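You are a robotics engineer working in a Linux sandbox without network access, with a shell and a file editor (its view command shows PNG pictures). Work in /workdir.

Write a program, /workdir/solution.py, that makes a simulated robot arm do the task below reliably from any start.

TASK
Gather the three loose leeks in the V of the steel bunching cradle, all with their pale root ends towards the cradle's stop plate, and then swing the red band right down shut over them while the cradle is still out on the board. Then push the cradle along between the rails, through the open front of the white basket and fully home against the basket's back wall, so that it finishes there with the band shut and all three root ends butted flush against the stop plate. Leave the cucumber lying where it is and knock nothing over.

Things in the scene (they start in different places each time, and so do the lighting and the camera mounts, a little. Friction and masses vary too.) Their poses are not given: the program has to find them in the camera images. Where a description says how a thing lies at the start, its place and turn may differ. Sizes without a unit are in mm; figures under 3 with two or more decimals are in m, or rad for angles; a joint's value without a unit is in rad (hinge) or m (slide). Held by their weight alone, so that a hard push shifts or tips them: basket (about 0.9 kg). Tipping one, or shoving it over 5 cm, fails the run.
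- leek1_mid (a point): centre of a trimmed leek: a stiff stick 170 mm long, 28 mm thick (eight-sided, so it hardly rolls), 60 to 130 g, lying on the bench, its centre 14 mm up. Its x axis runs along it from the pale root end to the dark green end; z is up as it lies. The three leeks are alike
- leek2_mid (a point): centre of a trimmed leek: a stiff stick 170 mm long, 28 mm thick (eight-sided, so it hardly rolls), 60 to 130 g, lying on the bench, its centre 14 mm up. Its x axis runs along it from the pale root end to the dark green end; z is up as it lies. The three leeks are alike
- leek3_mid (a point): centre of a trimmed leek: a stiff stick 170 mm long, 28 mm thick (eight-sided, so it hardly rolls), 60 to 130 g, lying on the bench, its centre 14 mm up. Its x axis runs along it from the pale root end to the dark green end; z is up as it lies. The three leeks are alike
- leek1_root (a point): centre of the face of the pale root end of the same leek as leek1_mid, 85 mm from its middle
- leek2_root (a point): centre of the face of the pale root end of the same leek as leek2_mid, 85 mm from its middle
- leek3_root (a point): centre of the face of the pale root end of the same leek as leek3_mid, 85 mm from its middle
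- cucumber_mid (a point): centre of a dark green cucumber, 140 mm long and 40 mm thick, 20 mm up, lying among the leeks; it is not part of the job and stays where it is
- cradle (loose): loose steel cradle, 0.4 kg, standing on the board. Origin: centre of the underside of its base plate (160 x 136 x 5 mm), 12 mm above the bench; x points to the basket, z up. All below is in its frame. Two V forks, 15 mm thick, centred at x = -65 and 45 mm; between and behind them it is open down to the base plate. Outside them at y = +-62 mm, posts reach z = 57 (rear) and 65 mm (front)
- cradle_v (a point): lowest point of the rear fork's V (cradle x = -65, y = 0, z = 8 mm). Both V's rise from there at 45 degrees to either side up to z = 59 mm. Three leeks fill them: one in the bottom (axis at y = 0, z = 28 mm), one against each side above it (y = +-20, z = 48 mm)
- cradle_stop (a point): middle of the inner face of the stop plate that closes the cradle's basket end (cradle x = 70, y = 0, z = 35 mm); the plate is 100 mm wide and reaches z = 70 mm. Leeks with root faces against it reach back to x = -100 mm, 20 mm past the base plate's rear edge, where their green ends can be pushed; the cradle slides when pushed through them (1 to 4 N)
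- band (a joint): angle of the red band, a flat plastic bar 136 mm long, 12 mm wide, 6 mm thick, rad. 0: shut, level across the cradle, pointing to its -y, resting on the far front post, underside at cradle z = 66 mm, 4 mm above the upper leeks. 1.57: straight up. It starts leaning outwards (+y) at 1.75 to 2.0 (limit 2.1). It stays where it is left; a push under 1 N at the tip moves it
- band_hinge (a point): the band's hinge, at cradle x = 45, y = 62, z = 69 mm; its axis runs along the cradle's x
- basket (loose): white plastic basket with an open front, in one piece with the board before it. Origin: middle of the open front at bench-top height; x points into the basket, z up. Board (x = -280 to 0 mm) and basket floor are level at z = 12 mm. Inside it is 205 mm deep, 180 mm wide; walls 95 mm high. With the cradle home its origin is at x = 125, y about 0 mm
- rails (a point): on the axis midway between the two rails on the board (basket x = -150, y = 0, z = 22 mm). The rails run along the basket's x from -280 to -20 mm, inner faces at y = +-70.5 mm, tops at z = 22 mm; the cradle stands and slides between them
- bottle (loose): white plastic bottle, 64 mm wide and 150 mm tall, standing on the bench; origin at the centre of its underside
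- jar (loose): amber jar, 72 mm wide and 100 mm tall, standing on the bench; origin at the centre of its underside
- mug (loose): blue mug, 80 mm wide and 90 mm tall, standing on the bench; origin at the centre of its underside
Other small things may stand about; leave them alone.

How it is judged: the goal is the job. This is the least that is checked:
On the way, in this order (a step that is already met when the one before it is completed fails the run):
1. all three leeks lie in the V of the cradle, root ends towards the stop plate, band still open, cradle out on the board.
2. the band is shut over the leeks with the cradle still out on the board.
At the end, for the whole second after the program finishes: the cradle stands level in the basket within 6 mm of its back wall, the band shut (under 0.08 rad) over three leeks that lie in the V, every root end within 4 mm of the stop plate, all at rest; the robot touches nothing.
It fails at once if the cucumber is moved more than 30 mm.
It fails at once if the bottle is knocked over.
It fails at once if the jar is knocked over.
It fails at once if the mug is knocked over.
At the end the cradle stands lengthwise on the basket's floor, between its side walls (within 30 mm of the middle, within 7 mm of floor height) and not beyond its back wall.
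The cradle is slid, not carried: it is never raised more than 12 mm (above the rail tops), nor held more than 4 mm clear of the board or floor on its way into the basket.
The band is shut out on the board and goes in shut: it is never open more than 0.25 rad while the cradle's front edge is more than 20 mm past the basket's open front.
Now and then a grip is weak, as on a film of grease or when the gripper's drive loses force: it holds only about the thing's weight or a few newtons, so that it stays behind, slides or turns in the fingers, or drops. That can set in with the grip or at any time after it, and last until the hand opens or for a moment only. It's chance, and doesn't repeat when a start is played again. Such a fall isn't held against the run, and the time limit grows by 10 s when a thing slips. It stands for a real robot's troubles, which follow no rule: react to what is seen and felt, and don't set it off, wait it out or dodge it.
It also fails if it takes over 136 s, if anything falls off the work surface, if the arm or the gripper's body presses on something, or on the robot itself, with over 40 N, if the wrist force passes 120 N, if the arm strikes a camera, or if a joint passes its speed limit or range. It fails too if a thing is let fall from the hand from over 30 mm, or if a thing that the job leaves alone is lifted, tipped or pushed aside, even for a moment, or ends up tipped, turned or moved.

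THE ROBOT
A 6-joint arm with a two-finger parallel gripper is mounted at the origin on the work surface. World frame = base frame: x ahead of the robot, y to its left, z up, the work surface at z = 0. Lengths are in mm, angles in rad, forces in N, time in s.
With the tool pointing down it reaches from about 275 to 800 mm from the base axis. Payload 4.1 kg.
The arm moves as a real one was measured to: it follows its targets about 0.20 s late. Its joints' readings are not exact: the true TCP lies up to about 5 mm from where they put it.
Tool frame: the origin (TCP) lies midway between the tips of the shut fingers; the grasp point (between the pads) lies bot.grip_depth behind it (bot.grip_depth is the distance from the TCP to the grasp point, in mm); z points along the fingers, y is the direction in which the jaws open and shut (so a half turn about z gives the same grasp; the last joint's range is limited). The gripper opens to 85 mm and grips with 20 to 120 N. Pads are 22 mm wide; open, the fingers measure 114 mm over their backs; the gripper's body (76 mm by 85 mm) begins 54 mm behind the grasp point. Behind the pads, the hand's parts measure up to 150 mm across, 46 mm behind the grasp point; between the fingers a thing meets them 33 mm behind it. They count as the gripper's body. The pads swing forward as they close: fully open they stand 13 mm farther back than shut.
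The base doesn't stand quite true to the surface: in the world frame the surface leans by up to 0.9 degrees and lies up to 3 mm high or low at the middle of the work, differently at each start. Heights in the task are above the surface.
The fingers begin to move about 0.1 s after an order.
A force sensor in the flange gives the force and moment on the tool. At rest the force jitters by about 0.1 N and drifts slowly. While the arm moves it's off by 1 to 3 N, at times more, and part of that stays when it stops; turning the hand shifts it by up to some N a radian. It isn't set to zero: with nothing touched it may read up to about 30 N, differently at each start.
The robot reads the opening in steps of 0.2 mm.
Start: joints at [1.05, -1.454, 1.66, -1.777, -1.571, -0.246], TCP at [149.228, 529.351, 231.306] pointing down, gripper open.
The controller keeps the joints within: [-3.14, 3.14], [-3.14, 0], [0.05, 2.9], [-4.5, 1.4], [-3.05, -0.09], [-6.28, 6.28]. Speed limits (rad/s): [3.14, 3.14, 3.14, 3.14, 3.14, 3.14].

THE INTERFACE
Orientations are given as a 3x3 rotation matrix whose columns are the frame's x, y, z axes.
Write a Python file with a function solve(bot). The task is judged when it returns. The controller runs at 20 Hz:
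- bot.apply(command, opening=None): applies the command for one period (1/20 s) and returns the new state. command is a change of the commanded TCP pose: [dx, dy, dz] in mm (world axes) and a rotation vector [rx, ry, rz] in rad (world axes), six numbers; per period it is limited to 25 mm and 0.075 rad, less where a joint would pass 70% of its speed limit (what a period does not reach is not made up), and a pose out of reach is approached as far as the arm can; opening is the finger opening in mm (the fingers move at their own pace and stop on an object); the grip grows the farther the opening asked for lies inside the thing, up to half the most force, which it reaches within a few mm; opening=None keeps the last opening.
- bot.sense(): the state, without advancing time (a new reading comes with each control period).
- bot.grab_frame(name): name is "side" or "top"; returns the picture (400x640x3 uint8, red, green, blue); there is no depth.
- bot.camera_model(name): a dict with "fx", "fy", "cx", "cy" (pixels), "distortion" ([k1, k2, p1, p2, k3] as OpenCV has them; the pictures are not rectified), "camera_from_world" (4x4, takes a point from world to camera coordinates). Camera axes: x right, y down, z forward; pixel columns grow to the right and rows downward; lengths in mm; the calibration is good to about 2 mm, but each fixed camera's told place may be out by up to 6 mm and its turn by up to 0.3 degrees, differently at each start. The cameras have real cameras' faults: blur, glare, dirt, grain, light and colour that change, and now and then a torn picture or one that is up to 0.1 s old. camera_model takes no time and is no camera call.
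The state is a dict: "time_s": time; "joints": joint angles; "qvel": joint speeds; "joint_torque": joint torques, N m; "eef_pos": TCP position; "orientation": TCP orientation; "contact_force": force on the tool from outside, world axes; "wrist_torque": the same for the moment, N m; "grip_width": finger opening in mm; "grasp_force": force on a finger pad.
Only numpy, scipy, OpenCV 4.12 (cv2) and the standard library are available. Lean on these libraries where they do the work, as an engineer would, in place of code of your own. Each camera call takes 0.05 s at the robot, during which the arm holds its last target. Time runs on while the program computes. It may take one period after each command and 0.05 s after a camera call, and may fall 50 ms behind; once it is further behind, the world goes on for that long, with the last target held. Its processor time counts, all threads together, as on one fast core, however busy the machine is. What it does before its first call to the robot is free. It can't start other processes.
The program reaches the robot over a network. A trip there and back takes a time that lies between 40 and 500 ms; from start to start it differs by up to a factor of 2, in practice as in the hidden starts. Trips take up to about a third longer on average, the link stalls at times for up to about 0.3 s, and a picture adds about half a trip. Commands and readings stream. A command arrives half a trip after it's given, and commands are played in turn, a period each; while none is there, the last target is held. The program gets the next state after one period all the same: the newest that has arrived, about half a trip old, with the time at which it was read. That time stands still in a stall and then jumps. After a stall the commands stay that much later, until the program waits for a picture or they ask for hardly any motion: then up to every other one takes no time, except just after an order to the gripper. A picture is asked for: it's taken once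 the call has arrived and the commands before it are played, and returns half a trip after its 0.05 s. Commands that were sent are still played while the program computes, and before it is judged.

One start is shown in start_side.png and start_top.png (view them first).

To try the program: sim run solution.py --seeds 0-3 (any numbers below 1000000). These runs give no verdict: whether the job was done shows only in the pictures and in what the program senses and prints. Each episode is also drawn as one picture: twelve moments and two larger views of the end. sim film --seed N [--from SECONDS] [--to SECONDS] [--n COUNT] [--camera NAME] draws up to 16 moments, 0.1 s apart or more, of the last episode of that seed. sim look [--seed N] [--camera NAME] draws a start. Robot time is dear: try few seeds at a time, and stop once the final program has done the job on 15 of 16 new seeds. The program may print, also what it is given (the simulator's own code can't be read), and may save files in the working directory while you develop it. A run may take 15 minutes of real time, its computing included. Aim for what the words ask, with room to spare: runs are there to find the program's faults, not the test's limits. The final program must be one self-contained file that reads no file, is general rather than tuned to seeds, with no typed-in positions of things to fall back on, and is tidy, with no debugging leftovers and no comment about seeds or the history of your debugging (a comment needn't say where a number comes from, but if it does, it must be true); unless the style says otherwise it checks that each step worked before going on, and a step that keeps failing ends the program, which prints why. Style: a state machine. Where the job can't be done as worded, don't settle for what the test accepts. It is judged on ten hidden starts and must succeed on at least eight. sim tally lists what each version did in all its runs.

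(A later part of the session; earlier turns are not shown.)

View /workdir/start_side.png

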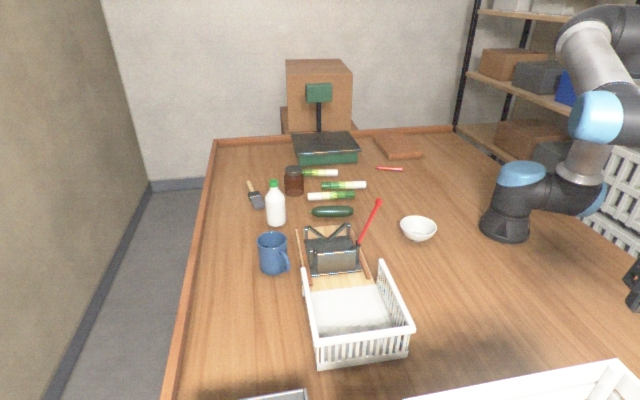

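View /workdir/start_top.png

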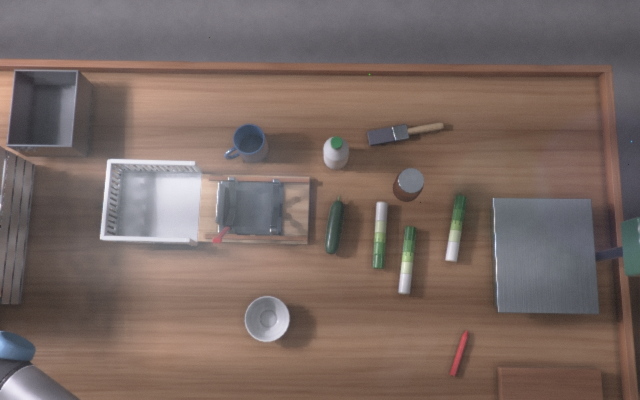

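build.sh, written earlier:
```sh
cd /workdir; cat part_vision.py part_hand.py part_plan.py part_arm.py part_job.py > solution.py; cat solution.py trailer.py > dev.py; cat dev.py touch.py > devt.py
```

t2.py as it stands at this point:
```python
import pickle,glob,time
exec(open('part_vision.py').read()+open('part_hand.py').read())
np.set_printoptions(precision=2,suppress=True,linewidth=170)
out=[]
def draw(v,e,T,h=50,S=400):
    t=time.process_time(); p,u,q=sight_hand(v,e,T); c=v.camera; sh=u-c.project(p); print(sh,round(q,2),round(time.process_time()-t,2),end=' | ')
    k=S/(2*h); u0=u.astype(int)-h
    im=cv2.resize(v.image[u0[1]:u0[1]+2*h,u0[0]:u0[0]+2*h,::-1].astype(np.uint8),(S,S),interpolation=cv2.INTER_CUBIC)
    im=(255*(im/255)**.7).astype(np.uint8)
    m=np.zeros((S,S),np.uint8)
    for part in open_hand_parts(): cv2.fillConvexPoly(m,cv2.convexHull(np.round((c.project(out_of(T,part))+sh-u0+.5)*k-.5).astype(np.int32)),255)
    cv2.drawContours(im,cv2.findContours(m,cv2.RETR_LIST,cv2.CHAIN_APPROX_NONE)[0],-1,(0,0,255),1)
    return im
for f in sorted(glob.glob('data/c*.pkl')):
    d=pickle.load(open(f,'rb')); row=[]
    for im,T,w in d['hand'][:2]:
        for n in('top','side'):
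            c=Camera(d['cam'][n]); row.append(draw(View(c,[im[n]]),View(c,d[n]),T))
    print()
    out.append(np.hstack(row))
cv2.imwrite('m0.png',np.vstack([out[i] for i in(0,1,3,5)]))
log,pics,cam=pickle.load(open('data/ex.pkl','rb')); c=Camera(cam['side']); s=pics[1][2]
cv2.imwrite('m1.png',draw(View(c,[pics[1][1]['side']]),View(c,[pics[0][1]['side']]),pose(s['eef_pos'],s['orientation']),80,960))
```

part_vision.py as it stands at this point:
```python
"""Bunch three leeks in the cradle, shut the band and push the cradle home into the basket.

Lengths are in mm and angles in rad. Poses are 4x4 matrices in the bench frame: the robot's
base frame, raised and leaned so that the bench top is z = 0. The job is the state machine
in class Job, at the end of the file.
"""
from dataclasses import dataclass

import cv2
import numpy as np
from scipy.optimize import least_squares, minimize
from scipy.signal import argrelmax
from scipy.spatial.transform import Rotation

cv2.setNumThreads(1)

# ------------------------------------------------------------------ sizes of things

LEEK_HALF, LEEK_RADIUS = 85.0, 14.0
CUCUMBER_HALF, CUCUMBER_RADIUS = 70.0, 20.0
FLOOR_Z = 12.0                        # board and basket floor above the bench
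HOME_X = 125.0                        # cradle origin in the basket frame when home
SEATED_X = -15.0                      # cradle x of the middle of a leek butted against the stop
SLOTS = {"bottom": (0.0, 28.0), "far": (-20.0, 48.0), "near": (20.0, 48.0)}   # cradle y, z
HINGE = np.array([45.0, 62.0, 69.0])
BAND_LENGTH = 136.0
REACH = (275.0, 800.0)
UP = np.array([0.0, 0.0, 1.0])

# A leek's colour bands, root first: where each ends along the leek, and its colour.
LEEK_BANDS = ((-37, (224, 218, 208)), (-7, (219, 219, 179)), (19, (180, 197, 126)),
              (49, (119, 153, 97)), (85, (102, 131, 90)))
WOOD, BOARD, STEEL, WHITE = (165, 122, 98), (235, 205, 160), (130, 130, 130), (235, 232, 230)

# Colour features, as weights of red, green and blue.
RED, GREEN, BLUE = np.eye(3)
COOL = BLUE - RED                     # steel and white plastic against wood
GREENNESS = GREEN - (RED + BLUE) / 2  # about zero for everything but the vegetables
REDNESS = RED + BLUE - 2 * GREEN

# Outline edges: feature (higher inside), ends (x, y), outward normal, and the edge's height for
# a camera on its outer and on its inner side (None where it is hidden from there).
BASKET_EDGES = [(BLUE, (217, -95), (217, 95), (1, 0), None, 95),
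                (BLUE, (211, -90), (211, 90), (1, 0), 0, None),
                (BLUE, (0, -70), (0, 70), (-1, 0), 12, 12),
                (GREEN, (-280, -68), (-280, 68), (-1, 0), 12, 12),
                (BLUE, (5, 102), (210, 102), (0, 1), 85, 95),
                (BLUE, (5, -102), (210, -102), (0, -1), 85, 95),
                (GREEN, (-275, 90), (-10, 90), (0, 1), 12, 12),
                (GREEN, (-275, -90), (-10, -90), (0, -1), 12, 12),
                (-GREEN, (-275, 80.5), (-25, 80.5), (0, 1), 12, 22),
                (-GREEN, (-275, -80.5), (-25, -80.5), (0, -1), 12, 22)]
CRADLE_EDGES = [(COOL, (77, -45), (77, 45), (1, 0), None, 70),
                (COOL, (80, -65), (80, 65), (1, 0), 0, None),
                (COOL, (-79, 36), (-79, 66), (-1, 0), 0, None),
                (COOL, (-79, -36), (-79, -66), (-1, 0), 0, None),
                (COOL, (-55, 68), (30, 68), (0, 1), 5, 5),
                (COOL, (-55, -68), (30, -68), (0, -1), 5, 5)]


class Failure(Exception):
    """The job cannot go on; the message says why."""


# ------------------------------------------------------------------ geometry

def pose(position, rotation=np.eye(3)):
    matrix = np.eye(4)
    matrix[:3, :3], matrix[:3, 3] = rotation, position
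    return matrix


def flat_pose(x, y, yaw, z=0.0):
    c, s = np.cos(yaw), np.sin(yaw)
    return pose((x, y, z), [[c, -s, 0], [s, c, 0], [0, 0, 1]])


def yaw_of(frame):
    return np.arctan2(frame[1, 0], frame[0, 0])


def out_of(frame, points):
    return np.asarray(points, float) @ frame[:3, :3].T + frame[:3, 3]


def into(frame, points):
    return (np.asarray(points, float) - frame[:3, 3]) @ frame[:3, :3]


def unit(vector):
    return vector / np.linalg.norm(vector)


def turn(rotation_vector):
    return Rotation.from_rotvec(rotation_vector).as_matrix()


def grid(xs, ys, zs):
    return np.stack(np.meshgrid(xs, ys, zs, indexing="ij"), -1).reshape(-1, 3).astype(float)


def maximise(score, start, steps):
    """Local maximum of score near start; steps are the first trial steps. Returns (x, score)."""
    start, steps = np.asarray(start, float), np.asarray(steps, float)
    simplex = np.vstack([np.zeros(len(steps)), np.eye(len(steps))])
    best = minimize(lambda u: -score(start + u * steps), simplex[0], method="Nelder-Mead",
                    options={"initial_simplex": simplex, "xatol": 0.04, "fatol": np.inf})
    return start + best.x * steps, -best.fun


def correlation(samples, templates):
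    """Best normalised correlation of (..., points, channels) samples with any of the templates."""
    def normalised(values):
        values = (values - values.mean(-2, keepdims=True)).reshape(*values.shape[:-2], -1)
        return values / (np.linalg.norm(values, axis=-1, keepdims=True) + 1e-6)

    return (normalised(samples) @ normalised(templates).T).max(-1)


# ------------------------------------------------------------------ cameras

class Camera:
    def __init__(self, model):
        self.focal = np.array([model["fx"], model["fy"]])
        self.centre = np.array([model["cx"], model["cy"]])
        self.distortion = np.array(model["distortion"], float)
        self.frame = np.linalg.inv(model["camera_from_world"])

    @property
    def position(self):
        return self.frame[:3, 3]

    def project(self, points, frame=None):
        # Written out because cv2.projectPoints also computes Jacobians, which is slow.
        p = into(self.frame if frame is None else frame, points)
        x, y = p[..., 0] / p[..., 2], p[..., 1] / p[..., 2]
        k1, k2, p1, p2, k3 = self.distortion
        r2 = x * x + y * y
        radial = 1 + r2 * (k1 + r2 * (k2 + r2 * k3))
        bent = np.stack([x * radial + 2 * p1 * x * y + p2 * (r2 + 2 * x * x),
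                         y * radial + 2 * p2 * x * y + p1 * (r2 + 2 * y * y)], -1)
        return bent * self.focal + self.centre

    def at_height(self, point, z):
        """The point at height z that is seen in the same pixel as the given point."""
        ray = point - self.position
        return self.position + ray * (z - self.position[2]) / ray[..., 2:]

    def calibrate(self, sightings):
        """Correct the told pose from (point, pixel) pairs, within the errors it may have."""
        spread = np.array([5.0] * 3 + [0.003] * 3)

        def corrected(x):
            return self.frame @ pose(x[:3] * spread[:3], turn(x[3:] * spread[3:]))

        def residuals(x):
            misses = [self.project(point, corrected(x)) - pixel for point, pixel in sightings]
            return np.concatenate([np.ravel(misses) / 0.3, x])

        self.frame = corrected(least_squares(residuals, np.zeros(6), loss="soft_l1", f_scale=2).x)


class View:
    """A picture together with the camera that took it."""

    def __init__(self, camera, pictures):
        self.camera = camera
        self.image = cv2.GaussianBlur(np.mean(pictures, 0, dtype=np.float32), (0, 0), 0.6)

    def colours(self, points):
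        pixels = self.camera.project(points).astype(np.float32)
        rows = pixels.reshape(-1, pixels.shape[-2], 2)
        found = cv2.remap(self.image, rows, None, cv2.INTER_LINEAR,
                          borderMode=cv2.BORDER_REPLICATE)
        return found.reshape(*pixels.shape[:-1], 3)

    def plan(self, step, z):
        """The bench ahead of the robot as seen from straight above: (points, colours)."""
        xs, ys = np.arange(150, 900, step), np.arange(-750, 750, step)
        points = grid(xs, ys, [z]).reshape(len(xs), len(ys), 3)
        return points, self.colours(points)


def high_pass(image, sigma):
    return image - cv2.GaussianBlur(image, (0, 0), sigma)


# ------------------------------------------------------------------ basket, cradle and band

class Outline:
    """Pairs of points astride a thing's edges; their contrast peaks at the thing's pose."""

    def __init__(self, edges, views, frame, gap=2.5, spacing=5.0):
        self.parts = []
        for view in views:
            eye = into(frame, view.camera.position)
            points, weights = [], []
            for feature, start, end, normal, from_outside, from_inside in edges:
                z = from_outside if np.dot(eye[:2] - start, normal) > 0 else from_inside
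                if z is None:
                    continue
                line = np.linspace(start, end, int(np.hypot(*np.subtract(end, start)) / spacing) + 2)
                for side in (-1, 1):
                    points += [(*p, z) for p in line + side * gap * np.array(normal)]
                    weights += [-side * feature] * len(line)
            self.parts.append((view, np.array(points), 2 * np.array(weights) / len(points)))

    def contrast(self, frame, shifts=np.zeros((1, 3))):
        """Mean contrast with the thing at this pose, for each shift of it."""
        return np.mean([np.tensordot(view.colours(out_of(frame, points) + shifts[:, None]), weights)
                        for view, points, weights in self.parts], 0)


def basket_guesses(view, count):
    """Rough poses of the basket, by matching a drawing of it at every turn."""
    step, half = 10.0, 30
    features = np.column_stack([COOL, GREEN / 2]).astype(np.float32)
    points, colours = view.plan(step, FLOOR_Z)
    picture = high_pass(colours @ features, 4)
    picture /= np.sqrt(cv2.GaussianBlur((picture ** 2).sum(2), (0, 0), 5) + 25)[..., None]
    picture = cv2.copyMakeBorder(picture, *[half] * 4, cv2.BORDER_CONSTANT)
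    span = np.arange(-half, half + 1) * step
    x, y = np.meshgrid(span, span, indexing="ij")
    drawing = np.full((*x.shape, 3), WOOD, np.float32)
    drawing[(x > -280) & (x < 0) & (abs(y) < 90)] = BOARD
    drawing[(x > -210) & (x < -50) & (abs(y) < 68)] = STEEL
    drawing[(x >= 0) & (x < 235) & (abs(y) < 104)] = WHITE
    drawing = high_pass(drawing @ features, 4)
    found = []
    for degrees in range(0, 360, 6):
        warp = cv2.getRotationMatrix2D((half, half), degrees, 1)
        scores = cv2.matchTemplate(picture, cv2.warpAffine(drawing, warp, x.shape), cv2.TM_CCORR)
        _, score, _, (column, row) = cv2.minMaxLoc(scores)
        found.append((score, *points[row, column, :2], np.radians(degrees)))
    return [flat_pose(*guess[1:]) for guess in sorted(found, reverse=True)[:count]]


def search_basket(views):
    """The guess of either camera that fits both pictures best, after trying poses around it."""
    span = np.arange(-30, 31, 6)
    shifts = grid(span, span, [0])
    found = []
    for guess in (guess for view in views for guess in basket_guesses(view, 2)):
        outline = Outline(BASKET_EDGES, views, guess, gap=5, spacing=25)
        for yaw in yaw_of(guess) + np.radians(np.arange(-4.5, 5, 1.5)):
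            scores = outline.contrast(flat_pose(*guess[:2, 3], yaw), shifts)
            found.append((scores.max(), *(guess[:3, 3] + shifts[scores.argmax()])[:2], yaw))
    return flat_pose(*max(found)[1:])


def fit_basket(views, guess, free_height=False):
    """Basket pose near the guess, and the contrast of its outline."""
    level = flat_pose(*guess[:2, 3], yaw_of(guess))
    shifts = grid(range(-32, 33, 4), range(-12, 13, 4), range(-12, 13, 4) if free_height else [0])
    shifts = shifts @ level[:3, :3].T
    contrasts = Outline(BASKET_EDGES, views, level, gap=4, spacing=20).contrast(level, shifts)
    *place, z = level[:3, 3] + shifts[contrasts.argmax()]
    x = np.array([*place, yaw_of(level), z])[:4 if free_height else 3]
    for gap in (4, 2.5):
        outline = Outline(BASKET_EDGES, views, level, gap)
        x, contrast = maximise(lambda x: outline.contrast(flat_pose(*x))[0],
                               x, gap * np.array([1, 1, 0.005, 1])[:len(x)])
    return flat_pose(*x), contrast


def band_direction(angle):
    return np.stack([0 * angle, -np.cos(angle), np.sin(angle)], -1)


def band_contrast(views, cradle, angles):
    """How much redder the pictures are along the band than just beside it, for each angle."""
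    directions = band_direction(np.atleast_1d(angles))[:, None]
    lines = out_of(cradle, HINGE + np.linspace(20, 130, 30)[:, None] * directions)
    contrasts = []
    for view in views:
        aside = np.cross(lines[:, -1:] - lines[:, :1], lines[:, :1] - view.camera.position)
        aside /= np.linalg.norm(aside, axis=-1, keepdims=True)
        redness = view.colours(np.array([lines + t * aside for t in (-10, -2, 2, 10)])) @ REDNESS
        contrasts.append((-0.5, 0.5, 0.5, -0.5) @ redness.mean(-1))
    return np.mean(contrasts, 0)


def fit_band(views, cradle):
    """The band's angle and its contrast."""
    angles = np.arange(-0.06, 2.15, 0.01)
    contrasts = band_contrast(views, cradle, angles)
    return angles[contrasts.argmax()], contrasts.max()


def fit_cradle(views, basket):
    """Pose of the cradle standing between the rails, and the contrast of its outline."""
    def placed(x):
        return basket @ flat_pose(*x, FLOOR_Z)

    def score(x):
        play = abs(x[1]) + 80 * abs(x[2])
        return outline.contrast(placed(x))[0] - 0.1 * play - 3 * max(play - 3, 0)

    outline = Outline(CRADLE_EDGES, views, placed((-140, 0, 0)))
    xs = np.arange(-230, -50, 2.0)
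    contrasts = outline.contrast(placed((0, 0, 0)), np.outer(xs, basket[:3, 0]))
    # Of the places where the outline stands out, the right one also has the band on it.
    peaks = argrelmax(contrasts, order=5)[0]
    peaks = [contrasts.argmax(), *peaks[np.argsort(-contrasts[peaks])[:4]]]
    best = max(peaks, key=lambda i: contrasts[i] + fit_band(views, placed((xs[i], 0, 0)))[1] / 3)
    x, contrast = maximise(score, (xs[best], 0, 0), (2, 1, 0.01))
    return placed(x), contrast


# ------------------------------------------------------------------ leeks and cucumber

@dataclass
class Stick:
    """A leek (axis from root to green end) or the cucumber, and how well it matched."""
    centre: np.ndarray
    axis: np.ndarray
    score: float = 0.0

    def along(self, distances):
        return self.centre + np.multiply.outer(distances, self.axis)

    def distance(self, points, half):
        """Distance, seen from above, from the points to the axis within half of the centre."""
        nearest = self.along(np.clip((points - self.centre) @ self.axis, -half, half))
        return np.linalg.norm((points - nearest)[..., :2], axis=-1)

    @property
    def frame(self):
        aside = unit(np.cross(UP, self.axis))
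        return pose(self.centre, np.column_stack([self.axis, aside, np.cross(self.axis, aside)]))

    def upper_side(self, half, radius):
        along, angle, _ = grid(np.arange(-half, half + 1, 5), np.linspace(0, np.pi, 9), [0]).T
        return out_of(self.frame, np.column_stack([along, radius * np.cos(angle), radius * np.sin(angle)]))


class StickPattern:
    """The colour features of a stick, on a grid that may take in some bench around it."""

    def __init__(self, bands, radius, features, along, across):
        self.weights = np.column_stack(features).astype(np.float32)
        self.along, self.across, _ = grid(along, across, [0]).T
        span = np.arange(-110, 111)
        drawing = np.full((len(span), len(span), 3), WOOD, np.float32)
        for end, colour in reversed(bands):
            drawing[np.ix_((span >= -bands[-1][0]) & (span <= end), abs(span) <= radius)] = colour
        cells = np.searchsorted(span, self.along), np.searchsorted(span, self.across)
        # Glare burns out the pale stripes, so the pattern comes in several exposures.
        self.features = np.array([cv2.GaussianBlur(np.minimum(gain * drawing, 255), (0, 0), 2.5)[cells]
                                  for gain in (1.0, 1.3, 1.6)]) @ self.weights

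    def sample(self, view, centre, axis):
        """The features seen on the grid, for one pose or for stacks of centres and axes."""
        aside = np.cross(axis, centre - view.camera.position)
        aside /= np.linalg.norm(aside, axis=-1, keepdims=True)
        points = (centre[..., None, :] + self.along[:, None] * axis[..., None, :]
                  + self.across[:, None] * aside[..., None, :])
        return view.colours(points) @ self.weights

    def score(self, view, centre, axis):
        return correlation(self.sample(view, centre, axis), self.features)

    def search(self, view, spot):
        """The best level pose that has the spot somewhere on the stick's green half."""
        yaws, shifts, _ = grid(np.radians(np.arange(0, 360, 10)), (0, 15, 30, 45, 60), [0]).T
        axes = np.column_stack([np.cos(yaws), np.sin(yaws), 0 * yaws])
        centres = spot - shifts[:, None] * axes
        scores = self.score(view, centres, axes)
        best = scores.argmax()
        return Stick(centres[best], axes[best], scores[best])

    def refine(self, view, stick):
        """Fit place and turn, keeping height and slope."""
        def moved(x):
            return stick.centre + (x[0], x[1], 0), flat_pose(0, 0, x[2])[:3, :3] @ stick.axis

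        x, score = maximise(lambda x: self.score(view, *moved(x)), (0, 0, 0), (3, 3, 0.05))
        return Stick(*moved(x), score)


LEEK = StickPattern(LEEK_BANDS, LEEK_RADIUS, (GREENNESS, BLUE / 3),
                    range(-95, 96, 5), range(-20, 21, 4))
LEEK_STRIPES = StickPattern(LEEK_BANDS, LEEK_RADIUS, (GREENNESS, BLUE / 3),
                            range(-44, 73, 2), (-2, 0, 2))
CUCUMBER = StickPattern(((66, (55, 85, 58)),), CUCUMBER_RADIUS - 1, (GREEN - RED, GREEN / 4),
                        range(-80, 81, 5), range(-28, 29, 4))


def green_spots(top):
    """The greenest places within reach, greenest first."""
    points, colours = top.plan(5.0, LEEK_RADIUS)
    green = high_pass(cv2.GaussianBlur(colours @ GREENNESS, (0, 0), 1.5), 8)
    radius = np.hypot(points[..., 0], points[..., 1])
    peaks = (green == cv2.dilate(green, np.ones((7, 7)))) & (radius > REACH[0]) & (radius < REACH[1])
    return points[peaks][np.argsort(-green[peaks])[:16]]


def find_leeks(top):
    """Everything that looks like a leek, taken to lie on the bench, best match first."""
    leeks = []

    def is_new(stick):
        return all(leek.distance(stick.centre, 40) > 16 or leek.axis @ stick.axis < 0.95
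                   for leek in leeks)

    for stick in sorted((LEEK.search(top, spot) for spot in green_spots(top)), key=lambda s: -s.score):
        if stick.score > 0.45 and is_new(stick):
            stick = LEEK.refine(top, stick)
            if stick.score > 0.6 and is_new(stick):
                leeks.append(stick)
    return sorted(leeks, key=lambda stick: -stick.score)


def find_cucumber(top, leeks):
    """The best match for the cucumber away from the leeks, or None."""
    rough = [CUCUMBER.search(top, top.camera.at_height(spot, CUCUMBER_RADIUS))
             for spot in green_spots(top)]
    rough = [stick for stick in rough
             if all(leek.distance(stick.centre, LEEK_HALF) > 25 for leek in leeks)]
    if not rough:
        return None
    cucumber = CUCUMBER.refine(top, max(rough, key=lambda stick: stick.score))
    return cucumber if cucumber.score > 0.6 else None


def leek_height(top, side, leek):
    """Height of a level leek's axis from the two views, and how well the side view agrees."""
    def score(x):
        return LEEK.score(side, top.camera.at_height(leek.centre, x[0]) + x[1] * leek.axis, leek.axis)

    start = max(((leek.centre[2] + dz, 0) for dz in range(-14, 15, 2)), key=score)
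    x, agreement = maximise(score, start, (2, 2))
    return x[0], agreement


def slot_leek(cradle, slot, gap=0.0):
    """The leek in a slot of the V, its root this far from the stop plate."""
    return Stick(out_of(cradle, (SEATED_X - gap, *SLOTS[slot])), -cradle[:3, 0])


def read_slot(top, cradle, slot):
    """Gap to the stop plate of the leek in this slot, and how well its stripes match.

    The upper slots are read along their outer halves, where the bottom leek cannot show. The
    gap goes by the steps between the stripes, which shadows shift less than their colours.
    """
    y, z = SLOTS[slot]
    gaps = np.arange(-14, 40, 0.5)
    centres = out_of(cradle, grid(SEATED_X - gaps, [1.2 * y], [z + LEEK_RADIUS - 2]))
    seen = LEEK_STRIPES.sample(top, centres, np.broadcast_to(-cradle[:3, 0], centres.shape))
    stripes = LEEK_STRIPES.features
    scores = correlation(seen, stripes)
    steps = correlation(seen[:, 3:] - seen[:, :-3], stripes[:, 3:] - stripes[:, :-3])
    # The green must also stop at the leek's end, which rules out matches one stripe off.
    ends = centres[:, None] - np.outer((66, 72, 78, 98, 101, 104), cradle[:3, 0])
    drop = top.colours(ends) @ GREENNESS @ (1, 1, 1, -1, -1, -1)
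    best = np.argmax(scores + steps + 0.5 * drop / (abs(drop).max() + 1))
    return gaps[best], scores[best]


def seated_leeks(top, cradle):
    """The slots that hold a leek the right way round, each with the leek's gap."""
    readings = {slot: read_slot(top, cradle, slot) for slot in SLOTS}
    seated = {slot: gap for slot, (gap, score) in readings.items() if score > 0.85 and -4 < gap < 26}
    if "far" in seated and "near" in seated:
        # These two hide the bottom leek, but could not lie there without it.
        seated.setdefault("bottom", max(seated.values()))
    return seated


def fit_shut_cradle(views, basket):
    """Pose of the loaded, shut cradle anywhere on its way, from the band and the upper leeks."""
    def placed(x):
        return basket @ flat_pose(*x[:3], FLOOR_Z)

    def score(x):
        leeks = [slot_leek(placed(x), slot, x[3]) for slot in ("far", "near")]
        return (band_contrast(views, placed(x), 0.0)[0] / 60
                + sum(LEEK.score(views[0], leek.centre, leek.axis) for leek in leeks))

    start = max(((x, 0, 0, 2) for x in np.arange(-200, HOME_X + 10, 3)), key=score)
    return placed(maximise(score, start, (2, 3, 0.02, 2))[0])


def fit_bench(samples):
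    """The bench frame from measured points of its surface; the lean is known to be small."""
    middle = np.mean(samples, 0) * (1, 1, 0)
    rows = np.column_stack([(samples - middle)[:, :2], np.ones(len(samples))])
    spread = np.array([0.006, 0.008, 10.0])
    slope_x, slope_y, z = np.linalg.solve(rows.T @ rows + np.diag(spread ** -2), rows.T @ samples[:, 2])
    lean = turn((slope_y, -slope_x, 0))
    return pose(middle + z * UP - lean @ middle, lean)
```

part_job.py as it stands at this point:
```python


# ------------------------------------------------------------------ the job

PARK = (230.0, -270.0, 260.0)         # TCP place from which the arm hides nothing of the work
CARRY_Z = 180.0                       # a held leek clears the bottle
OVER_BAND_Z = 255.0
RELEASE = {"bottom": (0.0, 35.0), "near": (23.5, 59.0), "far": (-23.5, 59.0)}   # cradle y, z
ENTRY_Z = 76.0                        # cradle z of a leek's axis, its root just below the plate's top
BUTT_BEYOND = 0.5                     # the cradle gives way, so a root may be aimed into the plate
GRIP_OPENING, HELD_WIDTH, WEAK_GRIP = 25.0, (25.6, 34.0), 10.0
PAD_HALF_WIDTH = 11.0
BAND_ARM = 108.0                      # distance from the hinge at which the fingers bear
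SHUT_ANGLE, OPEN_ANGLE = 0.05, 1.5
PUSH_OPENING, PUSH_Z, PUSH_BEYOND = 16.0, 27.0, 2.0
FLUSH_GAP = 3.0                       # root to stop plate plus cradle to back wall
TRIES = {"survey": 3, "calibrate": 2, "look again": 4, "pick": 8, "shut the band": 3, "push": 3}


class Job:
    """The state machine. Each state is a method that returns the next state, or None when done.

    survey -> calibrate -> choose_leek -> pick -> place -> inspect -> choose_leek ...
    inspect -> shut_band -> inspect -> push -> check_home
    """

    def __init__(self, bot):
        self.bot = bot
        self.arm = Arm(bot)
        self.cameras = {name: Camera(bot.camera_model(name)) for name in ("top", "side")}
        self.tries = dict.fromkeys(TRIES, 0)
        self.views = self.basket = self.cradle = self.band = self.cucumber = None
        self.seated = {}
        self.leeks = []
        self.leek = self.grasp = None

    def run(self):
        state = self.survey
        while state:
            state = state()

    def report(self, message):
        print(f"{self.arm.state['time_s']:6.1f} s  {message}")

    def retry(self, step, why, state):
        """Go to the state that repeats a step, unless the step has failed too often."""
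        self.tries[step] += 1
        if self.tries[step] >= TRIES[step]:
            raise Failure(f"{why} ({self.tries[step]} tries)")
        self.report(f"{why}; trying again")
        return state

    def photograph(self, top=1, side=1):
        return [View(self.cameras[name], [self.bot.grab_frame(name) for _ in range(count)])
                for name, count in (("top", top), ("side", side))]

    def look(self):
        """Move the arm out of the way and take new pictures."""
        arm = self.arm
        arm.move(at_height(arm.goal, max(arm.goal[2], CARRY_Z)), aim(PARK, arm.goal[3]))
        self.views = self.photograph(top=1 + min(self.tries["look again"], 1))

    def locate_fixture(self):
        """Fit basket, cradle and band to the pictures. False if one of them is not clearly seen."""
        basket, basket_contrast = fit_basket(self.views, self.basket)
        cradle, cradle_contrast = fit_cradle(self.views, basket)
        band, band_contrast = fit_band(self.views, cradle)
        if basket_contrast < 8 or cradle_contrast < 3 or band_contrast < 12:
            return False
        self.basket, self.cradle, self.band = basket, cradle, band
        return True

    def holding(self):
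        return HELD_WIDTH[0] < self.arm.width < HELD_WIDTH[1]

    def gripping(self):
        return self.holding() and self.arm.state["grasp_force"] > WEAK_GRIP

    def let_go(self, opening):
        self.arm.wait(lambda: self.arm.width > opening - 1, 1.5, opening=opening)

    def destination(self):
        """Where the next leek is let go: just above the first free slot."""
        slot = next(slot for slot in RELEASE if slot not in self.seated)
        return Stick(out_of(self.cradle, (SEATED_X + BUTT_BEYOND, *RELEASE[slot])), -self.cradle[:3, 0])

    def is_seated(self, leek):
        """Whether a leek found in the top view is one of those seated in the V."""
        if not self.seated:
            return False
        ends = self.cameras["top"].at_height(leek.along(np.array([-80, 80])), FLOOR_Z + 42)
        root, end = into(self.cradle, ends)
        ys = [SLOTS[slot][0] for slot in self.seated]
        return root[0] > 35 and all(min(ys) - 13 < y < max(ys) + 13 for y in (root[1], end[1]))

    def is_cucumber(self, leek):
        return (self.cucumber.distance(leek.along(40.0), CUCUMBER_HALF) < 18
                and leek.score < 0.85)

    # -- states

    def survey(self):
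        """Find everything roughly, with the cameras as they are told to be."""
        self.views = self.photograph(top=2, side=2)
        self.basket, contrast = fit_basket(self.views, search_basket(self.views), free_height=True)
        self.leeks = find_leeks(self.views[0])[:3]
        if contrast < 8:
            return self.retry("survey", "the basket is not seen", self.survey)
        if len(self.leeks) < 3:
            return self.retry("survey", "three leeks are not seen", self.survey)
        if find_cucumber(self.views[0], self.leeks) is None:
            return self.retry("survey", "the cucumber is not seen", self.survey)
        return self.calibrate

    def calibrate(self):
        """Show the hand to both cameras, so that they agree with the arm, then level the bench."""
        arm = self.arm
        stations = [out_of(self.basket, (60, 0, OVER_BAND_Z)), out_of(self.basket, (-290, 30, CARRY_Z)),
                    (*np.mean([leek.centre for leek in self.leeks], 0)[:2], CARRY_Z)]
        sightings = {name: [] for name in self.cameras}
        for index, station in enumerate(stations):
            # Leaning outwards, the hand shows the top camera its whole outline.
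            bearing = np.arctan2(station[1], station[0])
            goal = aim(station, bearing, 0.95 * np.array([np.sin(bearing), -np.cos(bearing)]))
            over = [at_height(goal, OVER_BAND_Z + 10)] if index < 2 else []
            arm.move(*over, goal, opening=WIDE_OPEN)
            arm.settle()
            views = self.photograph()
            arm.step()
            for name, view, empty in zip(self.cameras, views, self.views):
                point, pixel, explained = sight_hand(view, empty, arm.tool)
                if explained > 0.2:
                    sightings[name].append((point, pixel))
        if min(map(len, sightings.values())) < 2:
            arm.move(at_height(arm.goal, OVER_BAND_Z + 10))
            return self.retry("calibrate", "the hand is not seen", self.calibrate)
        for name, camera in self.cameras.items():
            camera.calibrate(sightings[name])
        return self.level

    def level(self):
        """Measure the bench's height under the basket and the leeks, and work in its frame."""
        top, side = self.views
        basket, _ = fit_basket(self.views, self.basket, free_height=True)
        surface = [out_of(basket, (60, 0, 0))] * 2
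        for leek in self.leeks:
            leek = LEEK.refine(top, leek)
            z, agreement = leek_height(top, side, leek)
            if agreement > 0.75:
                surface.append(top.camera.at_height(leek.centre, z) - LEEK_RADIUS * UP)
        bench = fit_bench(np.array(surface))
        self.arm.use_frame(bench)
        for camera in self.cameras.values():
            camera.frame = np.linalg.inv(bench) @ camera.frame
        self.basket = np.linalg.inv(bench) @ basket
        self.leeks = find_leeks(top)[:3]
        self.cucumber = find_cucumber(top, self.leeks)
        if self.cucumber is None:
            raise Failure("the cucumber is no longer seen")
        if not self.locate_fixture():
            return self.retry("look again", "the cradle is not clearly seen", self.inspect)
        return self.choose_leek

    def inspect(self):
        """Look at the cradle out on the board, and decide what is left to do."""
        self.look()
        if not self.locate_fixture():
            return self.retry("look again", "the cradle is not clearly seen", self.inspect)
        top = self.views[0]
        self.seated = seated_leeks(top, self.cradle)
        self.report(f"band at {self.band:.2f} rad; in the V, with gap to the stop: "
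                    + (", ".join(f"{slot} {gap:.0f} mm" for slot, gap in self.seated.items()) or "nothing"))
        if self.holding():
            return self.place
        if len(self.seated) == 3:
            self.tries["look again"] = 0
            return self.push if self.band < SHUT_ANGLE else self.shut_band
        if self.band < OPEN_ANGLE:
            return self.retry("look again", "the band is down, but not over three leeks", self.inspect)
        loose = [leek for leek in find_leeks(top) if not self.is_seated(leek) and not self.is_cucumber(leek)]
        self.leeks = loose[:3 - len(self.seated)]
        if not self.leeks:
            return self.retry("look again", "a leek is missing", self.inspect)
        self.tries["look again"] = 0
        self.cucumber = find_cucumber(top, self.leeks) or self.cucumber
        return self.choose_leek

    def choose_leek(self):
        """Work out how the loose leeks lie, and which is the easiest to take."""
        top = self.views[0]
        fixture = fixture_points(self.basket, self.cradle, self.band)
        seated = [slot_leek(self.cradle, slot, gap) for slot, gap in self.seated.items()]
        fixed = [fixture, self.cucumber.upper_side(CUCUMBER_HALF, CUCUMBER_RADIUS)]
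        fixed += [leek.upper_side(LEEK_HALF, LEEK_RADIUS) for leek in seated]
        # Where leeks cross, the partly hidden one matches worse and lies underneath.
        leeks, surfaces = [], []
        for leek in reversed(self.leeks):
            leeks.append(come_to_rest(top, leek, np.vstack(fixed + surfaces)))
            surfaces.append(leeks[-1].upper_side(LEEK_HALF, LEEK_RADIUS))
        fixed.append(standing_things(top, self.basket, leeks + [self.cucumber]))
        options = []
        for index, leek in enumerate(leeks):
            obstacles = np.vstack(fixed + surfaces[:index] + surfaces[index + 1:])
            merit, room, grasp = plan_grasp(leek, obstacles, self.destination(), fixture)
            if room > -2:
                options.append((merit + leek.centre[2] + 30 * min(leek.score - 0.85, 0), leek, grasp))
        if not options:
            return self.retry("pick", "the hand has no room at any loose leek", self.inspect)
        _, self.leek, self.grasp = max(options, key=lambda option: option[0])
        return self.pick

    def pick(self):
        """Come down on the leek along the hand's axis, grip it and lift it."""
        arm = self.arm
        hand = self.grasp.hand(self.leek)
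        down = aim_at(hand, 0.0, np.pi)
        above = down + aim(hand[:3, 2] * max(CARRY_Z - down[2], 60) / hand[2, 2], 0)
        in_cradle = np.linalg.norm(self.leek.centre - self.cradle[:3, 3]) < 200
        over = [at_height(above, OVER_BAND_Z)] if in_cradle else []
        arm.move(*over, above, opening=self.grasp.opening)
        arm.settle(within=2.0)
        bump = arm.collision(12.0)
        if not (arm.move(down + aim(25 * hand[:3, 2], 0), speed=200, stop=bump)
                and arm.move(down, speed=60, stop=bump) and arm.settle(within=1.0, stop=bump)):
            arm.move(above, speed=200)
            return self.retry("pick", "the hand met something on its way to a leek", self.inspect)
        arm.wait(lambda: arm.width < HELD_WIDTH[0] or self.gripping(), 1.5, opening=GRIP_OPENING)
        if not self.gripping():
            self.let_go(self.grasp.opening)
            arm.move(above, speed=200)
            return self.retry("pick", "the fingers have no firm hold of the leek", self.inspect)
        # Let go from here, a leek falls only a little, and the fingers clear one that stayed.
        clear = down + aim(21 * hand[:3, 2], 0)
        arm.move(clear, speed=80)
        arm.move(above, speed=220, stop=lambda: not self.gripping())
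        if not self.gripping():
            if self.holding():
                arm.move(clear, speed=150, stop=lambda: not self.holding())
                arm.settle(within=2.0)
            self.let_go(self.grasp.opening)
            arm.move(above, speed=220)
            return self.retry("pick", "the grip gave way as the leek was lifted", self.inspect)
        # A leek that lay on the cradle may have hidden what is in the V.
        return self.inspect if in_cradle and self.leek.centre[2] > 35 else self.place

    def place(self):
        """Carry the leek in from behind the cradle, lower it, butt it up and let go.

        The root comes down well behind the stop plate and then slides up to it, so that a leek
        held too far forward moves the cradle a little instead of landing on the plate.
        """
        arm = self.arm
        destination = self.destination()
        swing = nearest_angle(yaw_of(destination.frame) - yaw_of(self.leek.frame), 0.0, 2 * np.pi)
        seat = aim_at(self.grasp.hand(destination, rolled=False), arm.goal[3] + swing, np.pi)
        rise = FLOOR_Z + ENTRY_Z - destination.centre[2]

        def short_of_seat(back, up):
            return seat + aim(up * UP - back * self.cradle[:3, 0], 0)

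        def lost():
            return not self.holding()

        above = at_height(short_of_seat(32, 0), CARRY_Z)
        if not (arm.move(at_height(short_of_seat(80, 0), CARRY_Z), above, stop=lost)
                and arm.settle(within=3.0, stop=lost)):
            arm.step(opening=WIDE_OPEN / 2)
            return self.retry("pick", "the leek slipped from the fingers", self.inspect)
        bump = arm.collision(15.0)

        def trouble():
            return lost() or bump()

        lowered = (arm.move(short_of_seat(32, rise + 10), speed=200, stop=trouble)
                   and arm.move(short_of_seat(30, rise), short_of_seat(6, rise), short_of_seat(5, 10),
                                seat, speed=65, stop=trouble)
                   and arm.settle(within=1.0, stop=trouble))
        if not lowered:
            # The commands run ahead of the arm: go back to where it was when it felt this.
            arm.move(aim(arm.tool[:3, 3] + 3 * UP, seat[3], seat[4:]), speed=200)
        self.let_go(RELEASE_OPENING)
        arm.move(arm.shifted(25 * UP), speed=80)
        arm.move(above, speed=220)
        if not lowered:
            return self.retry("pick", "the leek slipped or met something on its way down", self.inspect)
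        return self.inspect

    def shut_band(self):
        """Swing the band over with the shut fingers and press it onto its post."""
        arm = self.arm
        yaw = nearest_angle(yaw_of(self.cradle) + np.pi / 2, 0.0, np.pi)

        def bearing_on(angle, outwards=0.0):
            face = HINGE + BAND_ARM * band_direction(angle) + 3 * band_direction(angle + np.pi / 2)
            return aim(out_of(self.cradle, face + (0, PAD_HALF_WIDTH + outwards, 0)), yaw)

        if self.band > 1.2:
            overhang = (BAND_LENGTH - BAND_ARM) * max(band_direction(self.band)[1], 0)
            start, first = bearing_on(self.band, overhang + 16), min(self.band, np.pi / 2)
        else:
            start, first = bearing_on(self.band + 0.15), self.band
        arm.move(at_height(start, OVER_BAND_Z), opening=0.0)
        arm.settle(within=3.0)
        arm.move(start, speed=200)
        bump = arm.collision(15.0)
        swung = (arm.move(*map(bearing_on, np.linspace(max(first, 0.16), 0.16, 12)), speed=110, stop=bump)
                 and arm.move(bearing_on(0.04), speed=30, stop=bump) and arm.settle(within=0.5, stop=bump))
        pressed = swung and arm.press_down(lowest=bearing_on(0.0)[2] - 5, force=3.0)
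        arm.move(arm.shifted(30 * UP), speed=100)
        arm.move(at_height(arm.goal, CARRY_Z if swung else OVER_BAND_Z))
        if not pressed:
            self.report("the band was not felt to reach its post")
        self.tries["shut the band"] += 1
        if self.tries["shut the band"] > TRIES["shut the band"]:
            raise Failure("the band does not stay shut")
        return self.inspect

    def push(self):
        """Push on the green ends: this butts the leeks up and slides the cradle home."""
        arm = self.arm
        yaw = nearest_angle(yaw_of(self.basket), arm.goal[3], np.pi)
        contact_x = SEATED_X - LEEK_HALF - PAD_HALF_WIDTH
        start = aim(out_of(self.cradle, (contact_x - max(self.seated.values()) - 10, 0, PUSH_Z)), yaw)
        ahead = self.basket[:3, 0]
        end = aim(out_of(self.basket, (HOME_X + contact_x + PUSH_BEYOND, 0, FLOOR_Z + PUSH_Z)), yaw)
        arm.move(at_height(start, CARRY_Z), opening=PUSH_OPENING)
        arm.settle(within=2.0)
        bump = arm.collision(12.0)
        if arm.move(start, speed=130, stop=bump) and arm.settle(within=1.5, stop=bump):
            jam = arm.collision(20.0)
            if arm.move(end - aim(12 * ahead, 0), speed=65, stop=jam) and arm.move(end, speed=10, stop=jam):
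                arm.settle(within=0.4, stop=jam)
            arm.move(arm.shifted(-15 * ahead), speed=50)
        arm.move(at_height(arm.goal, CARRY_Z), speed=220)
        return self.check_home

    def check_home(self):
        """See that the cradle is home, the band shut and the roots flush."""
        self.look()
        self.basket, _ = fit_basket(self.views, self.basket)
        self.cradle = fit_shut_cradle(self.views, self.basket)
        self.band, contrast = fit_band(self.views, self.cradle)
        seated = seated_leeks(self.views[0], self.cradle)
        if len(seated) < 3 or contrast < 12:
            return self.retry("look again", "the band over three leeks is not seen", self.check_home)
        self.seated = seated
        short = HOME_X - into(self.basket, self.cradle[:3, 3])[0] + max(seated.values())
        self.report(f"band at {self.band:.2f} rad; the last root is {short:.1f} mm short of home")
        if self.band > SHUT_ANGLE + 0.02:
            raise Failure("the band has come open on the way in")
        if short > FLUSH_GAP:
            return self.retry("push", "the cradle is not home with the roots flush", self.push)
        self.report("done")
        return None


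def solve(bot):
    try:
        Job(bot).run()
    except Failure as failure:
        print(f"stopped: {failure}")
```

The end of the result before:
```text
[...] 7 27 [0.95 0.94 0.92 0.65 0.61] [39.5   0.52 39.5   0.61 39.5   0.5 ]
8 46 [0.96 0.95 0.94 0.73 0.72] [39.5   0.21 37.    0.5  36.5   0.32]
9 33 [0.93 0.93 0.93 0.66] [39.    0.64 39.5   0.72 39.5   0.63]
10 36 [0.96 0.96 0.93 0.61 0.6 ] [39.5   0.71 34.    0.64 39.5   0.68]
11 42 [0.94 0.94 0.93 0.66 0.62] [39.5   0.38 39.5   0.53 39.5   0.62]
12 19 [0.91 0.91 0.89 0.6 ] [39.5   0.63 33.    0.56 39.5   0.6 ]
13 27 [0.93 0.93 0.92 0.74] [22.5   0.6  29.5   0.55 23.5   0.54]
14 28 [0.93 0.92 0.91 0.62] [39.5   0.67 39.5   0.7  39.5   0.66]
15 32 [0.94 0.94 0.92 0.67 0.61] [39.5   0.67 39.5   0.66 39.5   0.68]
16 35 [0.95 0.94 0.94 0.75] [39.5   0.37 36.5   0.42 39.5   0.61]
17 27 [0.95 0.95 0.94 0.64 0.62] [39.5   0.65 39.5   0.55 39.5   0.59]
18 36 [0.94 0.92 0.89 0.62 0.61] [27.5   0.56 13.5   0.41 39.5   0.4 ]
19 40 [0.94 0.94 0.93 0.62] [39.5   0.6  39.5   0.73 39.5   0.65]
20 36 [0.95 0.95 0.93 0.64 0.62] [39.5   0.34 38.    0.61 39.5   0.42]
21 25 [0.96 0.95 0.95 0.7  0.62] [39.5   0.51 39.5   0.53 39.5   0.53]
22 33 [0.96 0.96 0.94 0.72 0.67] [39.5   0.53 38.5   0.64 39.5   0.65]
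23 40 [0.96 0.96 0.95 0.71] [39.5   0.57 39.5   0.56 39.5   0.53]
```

```bash
cd /workdir; python3 - <<'E'
s=open('part_vision.py').read()
s=s.replace('''    if "far" in seated and "near" in seated:
        # These two hide the bottom leek, but could not lie there without it.
''','''    if seated:
        # An upper leek may hide the bottom one, but could not lie there without it.
''')
open('part_vision.py','w').write(s)
s=open('part_job.py').read()
s=s.replace('GRIP_OPENING, HELD_WIDTH, WEAK_GRIP = 25.0, (25.6, 34.0), 10.0','''GRIP_OPENING = 18.0
HELD_WIDTH = (22.0, 34.0)
WEAK_GRIP = 10.0                      # N on a pad; a sound grip gives about 60
TOUCH_OFFSET = 1.5                    # the fingertips meet surfaces this much above their seen height''')
s=s.replace('self.arm.use_frame(bench)','self.arm.use_frame(bench @ pose(TOUCH_OFFSET * UP))')
s=s.replace('''        if not self.leeks:
            return self.retry("look again", "a leek is missing", self.inspect)
''','''        # One leek may hide another, so after two more looks go on with those that are seen.
        if not self.leeks or (len(self.leeks) + len(self.seated) < 3 and self.tries["look again"] < 2):
            return self.retry("look again", "a leek is missing", self.inspect)
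''')
a=s.index('    def pick(self):'); b=s.index('        arm.settle(within=2.0)\n        bump = arm.collision(12.0)\n        if not (arm.move(down + aim(25')
s=s[:a]+'''    def pick(self):
        """Come down on the leek along the hand's axis, grip it and lift it."""
        arm = self.arm
        down, above, outwards = self.way_to_leek()
        arm.move(above, opening=self.grasp.opening)
'''+s[b:]
s=s.replace('down + aim(25 * hand[:3, 2], 0)','down + 25 * outwards')
a=s.index('        # Let go from here'); b=s.index('    def place')
s=s[:a]+'''        arm.move(down + 20 * outwards, speed=80)
        if not arm.move(above, speed=220, stop=lambda: not self.gripping()):
            return self.retry("pick", "the grip gave way as the leek was lifted", self.put_back)
        # A leek that lay on the cradle may have hidden what is in the V.
        return self.inspect if self.leek.centre[2] > 35 else self.place

    def put_back(self):
        """Return a badly held leek to where it lay, so that it can be gripped afresh."""
        arm = self.arm
        down, above, outwards = self.way_to_leek()
        if self.holding():
            # From 21 mm a leek falls only a little, and the fingers clear one that fell early.
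            arm.move(down + 21 * outwards, speed=150, stop=lambda: not self.holding())
            arm.settle(within=2.0)
        self.let_go(self.grasp.opening)
        arm.move(above, speed=220)
        return self.inspect

'''+s[b:]
s=s.replace('''    def is_seated(self''','''    def way_to_leek(self):
        """Goals at the chosen leek and high above it, and 1 mm of the way between them."""
        hand = self.grasp.hand(self.leek)
        down, outwards = aim_at(hand, 0.0, np.pi), aim(hand[:3, 2], 0)
        near_band = into(self.cradle, self.leek.centre)[0] > -60
        rise = (OVER_BAND_Z if near_band else CARRY_Z) - down[2]
        return down, down + rise / outwards[2] * outwards, outwards

    def is_seated(self''')
s=s.replace('''        if not (arm.move(at_height(short_of_seat(80, 0), CARRY_Z), above, stop=lost)
                and arm.settle(within=3.0, stop=lost)):
            arm.step(opening=WIDE_OPEN / 2)
''','''        behind = at_height(short_of_seat(80, 0), max(arm.goal[2], CARRY_Z))
        if not (arm.move(behind, above, stop=lost) and arm.settle(within=3.0, stop=lost)):
''')
a=s.index('        lowered = (arm.move(short_of_seat(32'); b=s.index('    def shut_band')
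s=s[:a]+'''        if not (arm.move(short_of_seat(32, rise + 10), speed=200, stop=trouble)
                and arm.move(short_of_seat(30, rise), short_of_seat(6, rise), short_of_seat(5, 10),
                             seat, speed=65, stop=trouble)
                and arm.settle(within=1.0, stop=trouble)):
            arm.move(at_height(arm.goal, CARRY_Z), speed=220)
            if lost():
                return self.retry("pick", "the leek slipped on its way down", self.inspect)
            arm.move(behind, self.way_to_leek()[1])
            return self.retry("pick", "the leek met something on its way down", self.put_back)
        self.let_go(RELEASE_OPENING)
        arm.move(arm.shifted(25 * UP), speed=80)
        arm.move(above, speed=220)
        return self.inspect

'''+s[b:]
s=s.replace('''        if short > FLUSH_GAP:
''','''        if short > FLUSH_GAP and self.arm.state["time_s"] > TIME_LIMIT - 15:
            raise Failure("the roots are not quite home, and there is no time for another push")
        if short > FLUSH_GAP:
''').replace('TRIES = {','TIME_LIMIT = 136.0\nTRIES = {')
s=s.replace('''        if self.holding():
            return self.place
''','''        if self.holding() and len(self.seated) < 3:
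            return self.place
''')
s=s.replace('''    inspect -> shut_band''','''    pick or place -> put_back -> inspect
    inspect -> shut_band''')
open('part_job.py','w').write(s)
E
sh build.sh; mv runs/* old/; sim run devt.py --seeds 100-103
```

```text
seed 100: ran (125.44 s, 2.77 s of it while the program computed)
  peaks (forces smoothed over 0.04 s; joint_speed as a share of its limit): {'wrist_N': 15.26, 'joint_speed': 0.69}
  printed:
    /workdir/runs/r3033_1767_15625.pkl
        [ 450. -398.   14.] [-1.    0.09  0.  ] 0.95 [ 0.  6. 46.  0.  0.]
      19.4 s  the grip gave way as the leek was lifted; trying again
      22.9 s  band at 1.92 rad; in the V, with gap to the stop: nothing
        [ 524. -177.   14.] [1.   0.02 0.  ] 0.95 [ 0.  6. 46.  0.  0.]
      39.7 s  band at 1.92 rad; in the V, with gap to the stop: bottom 0 mm
        [ 469. -243.   14.] [ 1.   -0.08  0.  ] 0.95 [ 0.  6. 46.  0.  0.]
      56.7 s  band at 1.92 rad; in the V, with gap to the stop: bottom -1 mm, near 0 mm
        [ 450. -396.   14.] [-1.    0.07  0.  ] 0.95 [ 0.  6. 46.  0.  0.]
      73.4 s  band at 1.92 rad; in the V, with gap to the stop: bottom 0 mm, far 0 mm, near 0 mm
      91.4 s  band at 0.00 rad; in the V, with gap to the stop: bottom -2 mm, far -0 mm, near 0 mm
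     108.3 s  band at 0.04 rad; the last root is 0.1 mm short of home
     108.3 s  done
    bench touched at -3.7
seed 101: ran (107.79 s, 2.19 s of it while the program computed)
  peaks (forces smoothed over 0.04 s; joint_speed as a share of its limit): {'wrist_N': 16.23, 'joint_speed': 0.63}
  printed:
    /workdir/runs/r2564_1534_15313.pkl
        [ 469. -307.   14.] [ 0.99 -0.16  0.  ] 0.95 [ 0.  6. 46.  0.  0.]
      28.6 s  band at 2.03 rad; in the V, with gap to the stop: bottom 0 mm
        [ 471. -215.   14.] [ 0.95 -0.32  0.  ] 0.94 [ 0.  6. 46.  0.  0.]
      44.5 s  band at 2.03 rad; in the V, with gap to the stop: bottom 0 mm, near 1 mm
        [ 460. -482.   14.] [-0.96  0.28  0.  ] 0.95 [ 0.  6. 46.  0.  0.]
      61.1 s  band at 2.03 rad; in the V, with gap to the stop: bottom 0 mm, far 0 mm, near 1 mm
      75.6 s  band at 0.01 rad; in the V, with gap to the stop: bottom 0 mm, far 1 mm, near 1 mm
      92.0 s  band at 0.02 rad; the last root is 0.9 mm short of home
      92.0 s  done
    bench touched at -1.8
seed 102: ran (111.32 s, 2.32 s of it while the program computed)
  peaks (forces smoothed over 0.04 s; joint_speed as a share of its limit): {'wrist_N': 17.11, 'joint_speed': 0.56}
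  printed:
    /workdir/runs/r2725_1870_15748.pkl
        [ 473. -314.   14.] [-1.    0.01  0.  ] 0.95 [ 0.  6. 46.  0.  0.]
      29.2 s  band at 2.01 rad; in the V, with gap to the stop: bottom 0 mm
        [ 505. -168.   14.] [ 1.   -0.08  0.  ] 0.94 [ 0.  6. 46.  0.  0.]
      46.0 s  band at 2.00 rad; in the V, with gap to the stop: bottom 0 mm, near 1 mm
        [ 529. -395.   14.] [1.   0.07 0.  ] 0.95 [ 0.  6. 46.  0.  0.]
      63.1 s  band at 2.00 rad; in the V, with gap to the stop: bottom -0 mm, far 0 mm, near 0 mm
      78.4 s  band at -0.01 rad; in the V, with gap to the stop: bottom 0 mm, far 1 mm, near 1 mm
      95.4 s  band at 0.02 rad; the last root is 0.5 mm short of home
      95.4 s  done
    bench touched at -1.2
seed 103: ran (13.05 s, 1.08 s of it while the program computed)
  peaks (forces smoothed over 0.04 s; joint_speed as a share of its limit): {'wrist_N': 1.3, 'joint_speed': 0.37}
  printed:
    /workdir/runs/r2734_1656_15437.pkl
    stopped: the cucumber is no longer seen
seed 100 drawn, picture: /workdir/pics/film_43_100.png
seed 101 drawn, picture: /workdir/pics/film_43_101.png
seed 102 drawn, picture: /workdir/pics/film_43_102.png
seed 103 drawn, picture: /workdir/pics/film_43_103.png
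4 run
```

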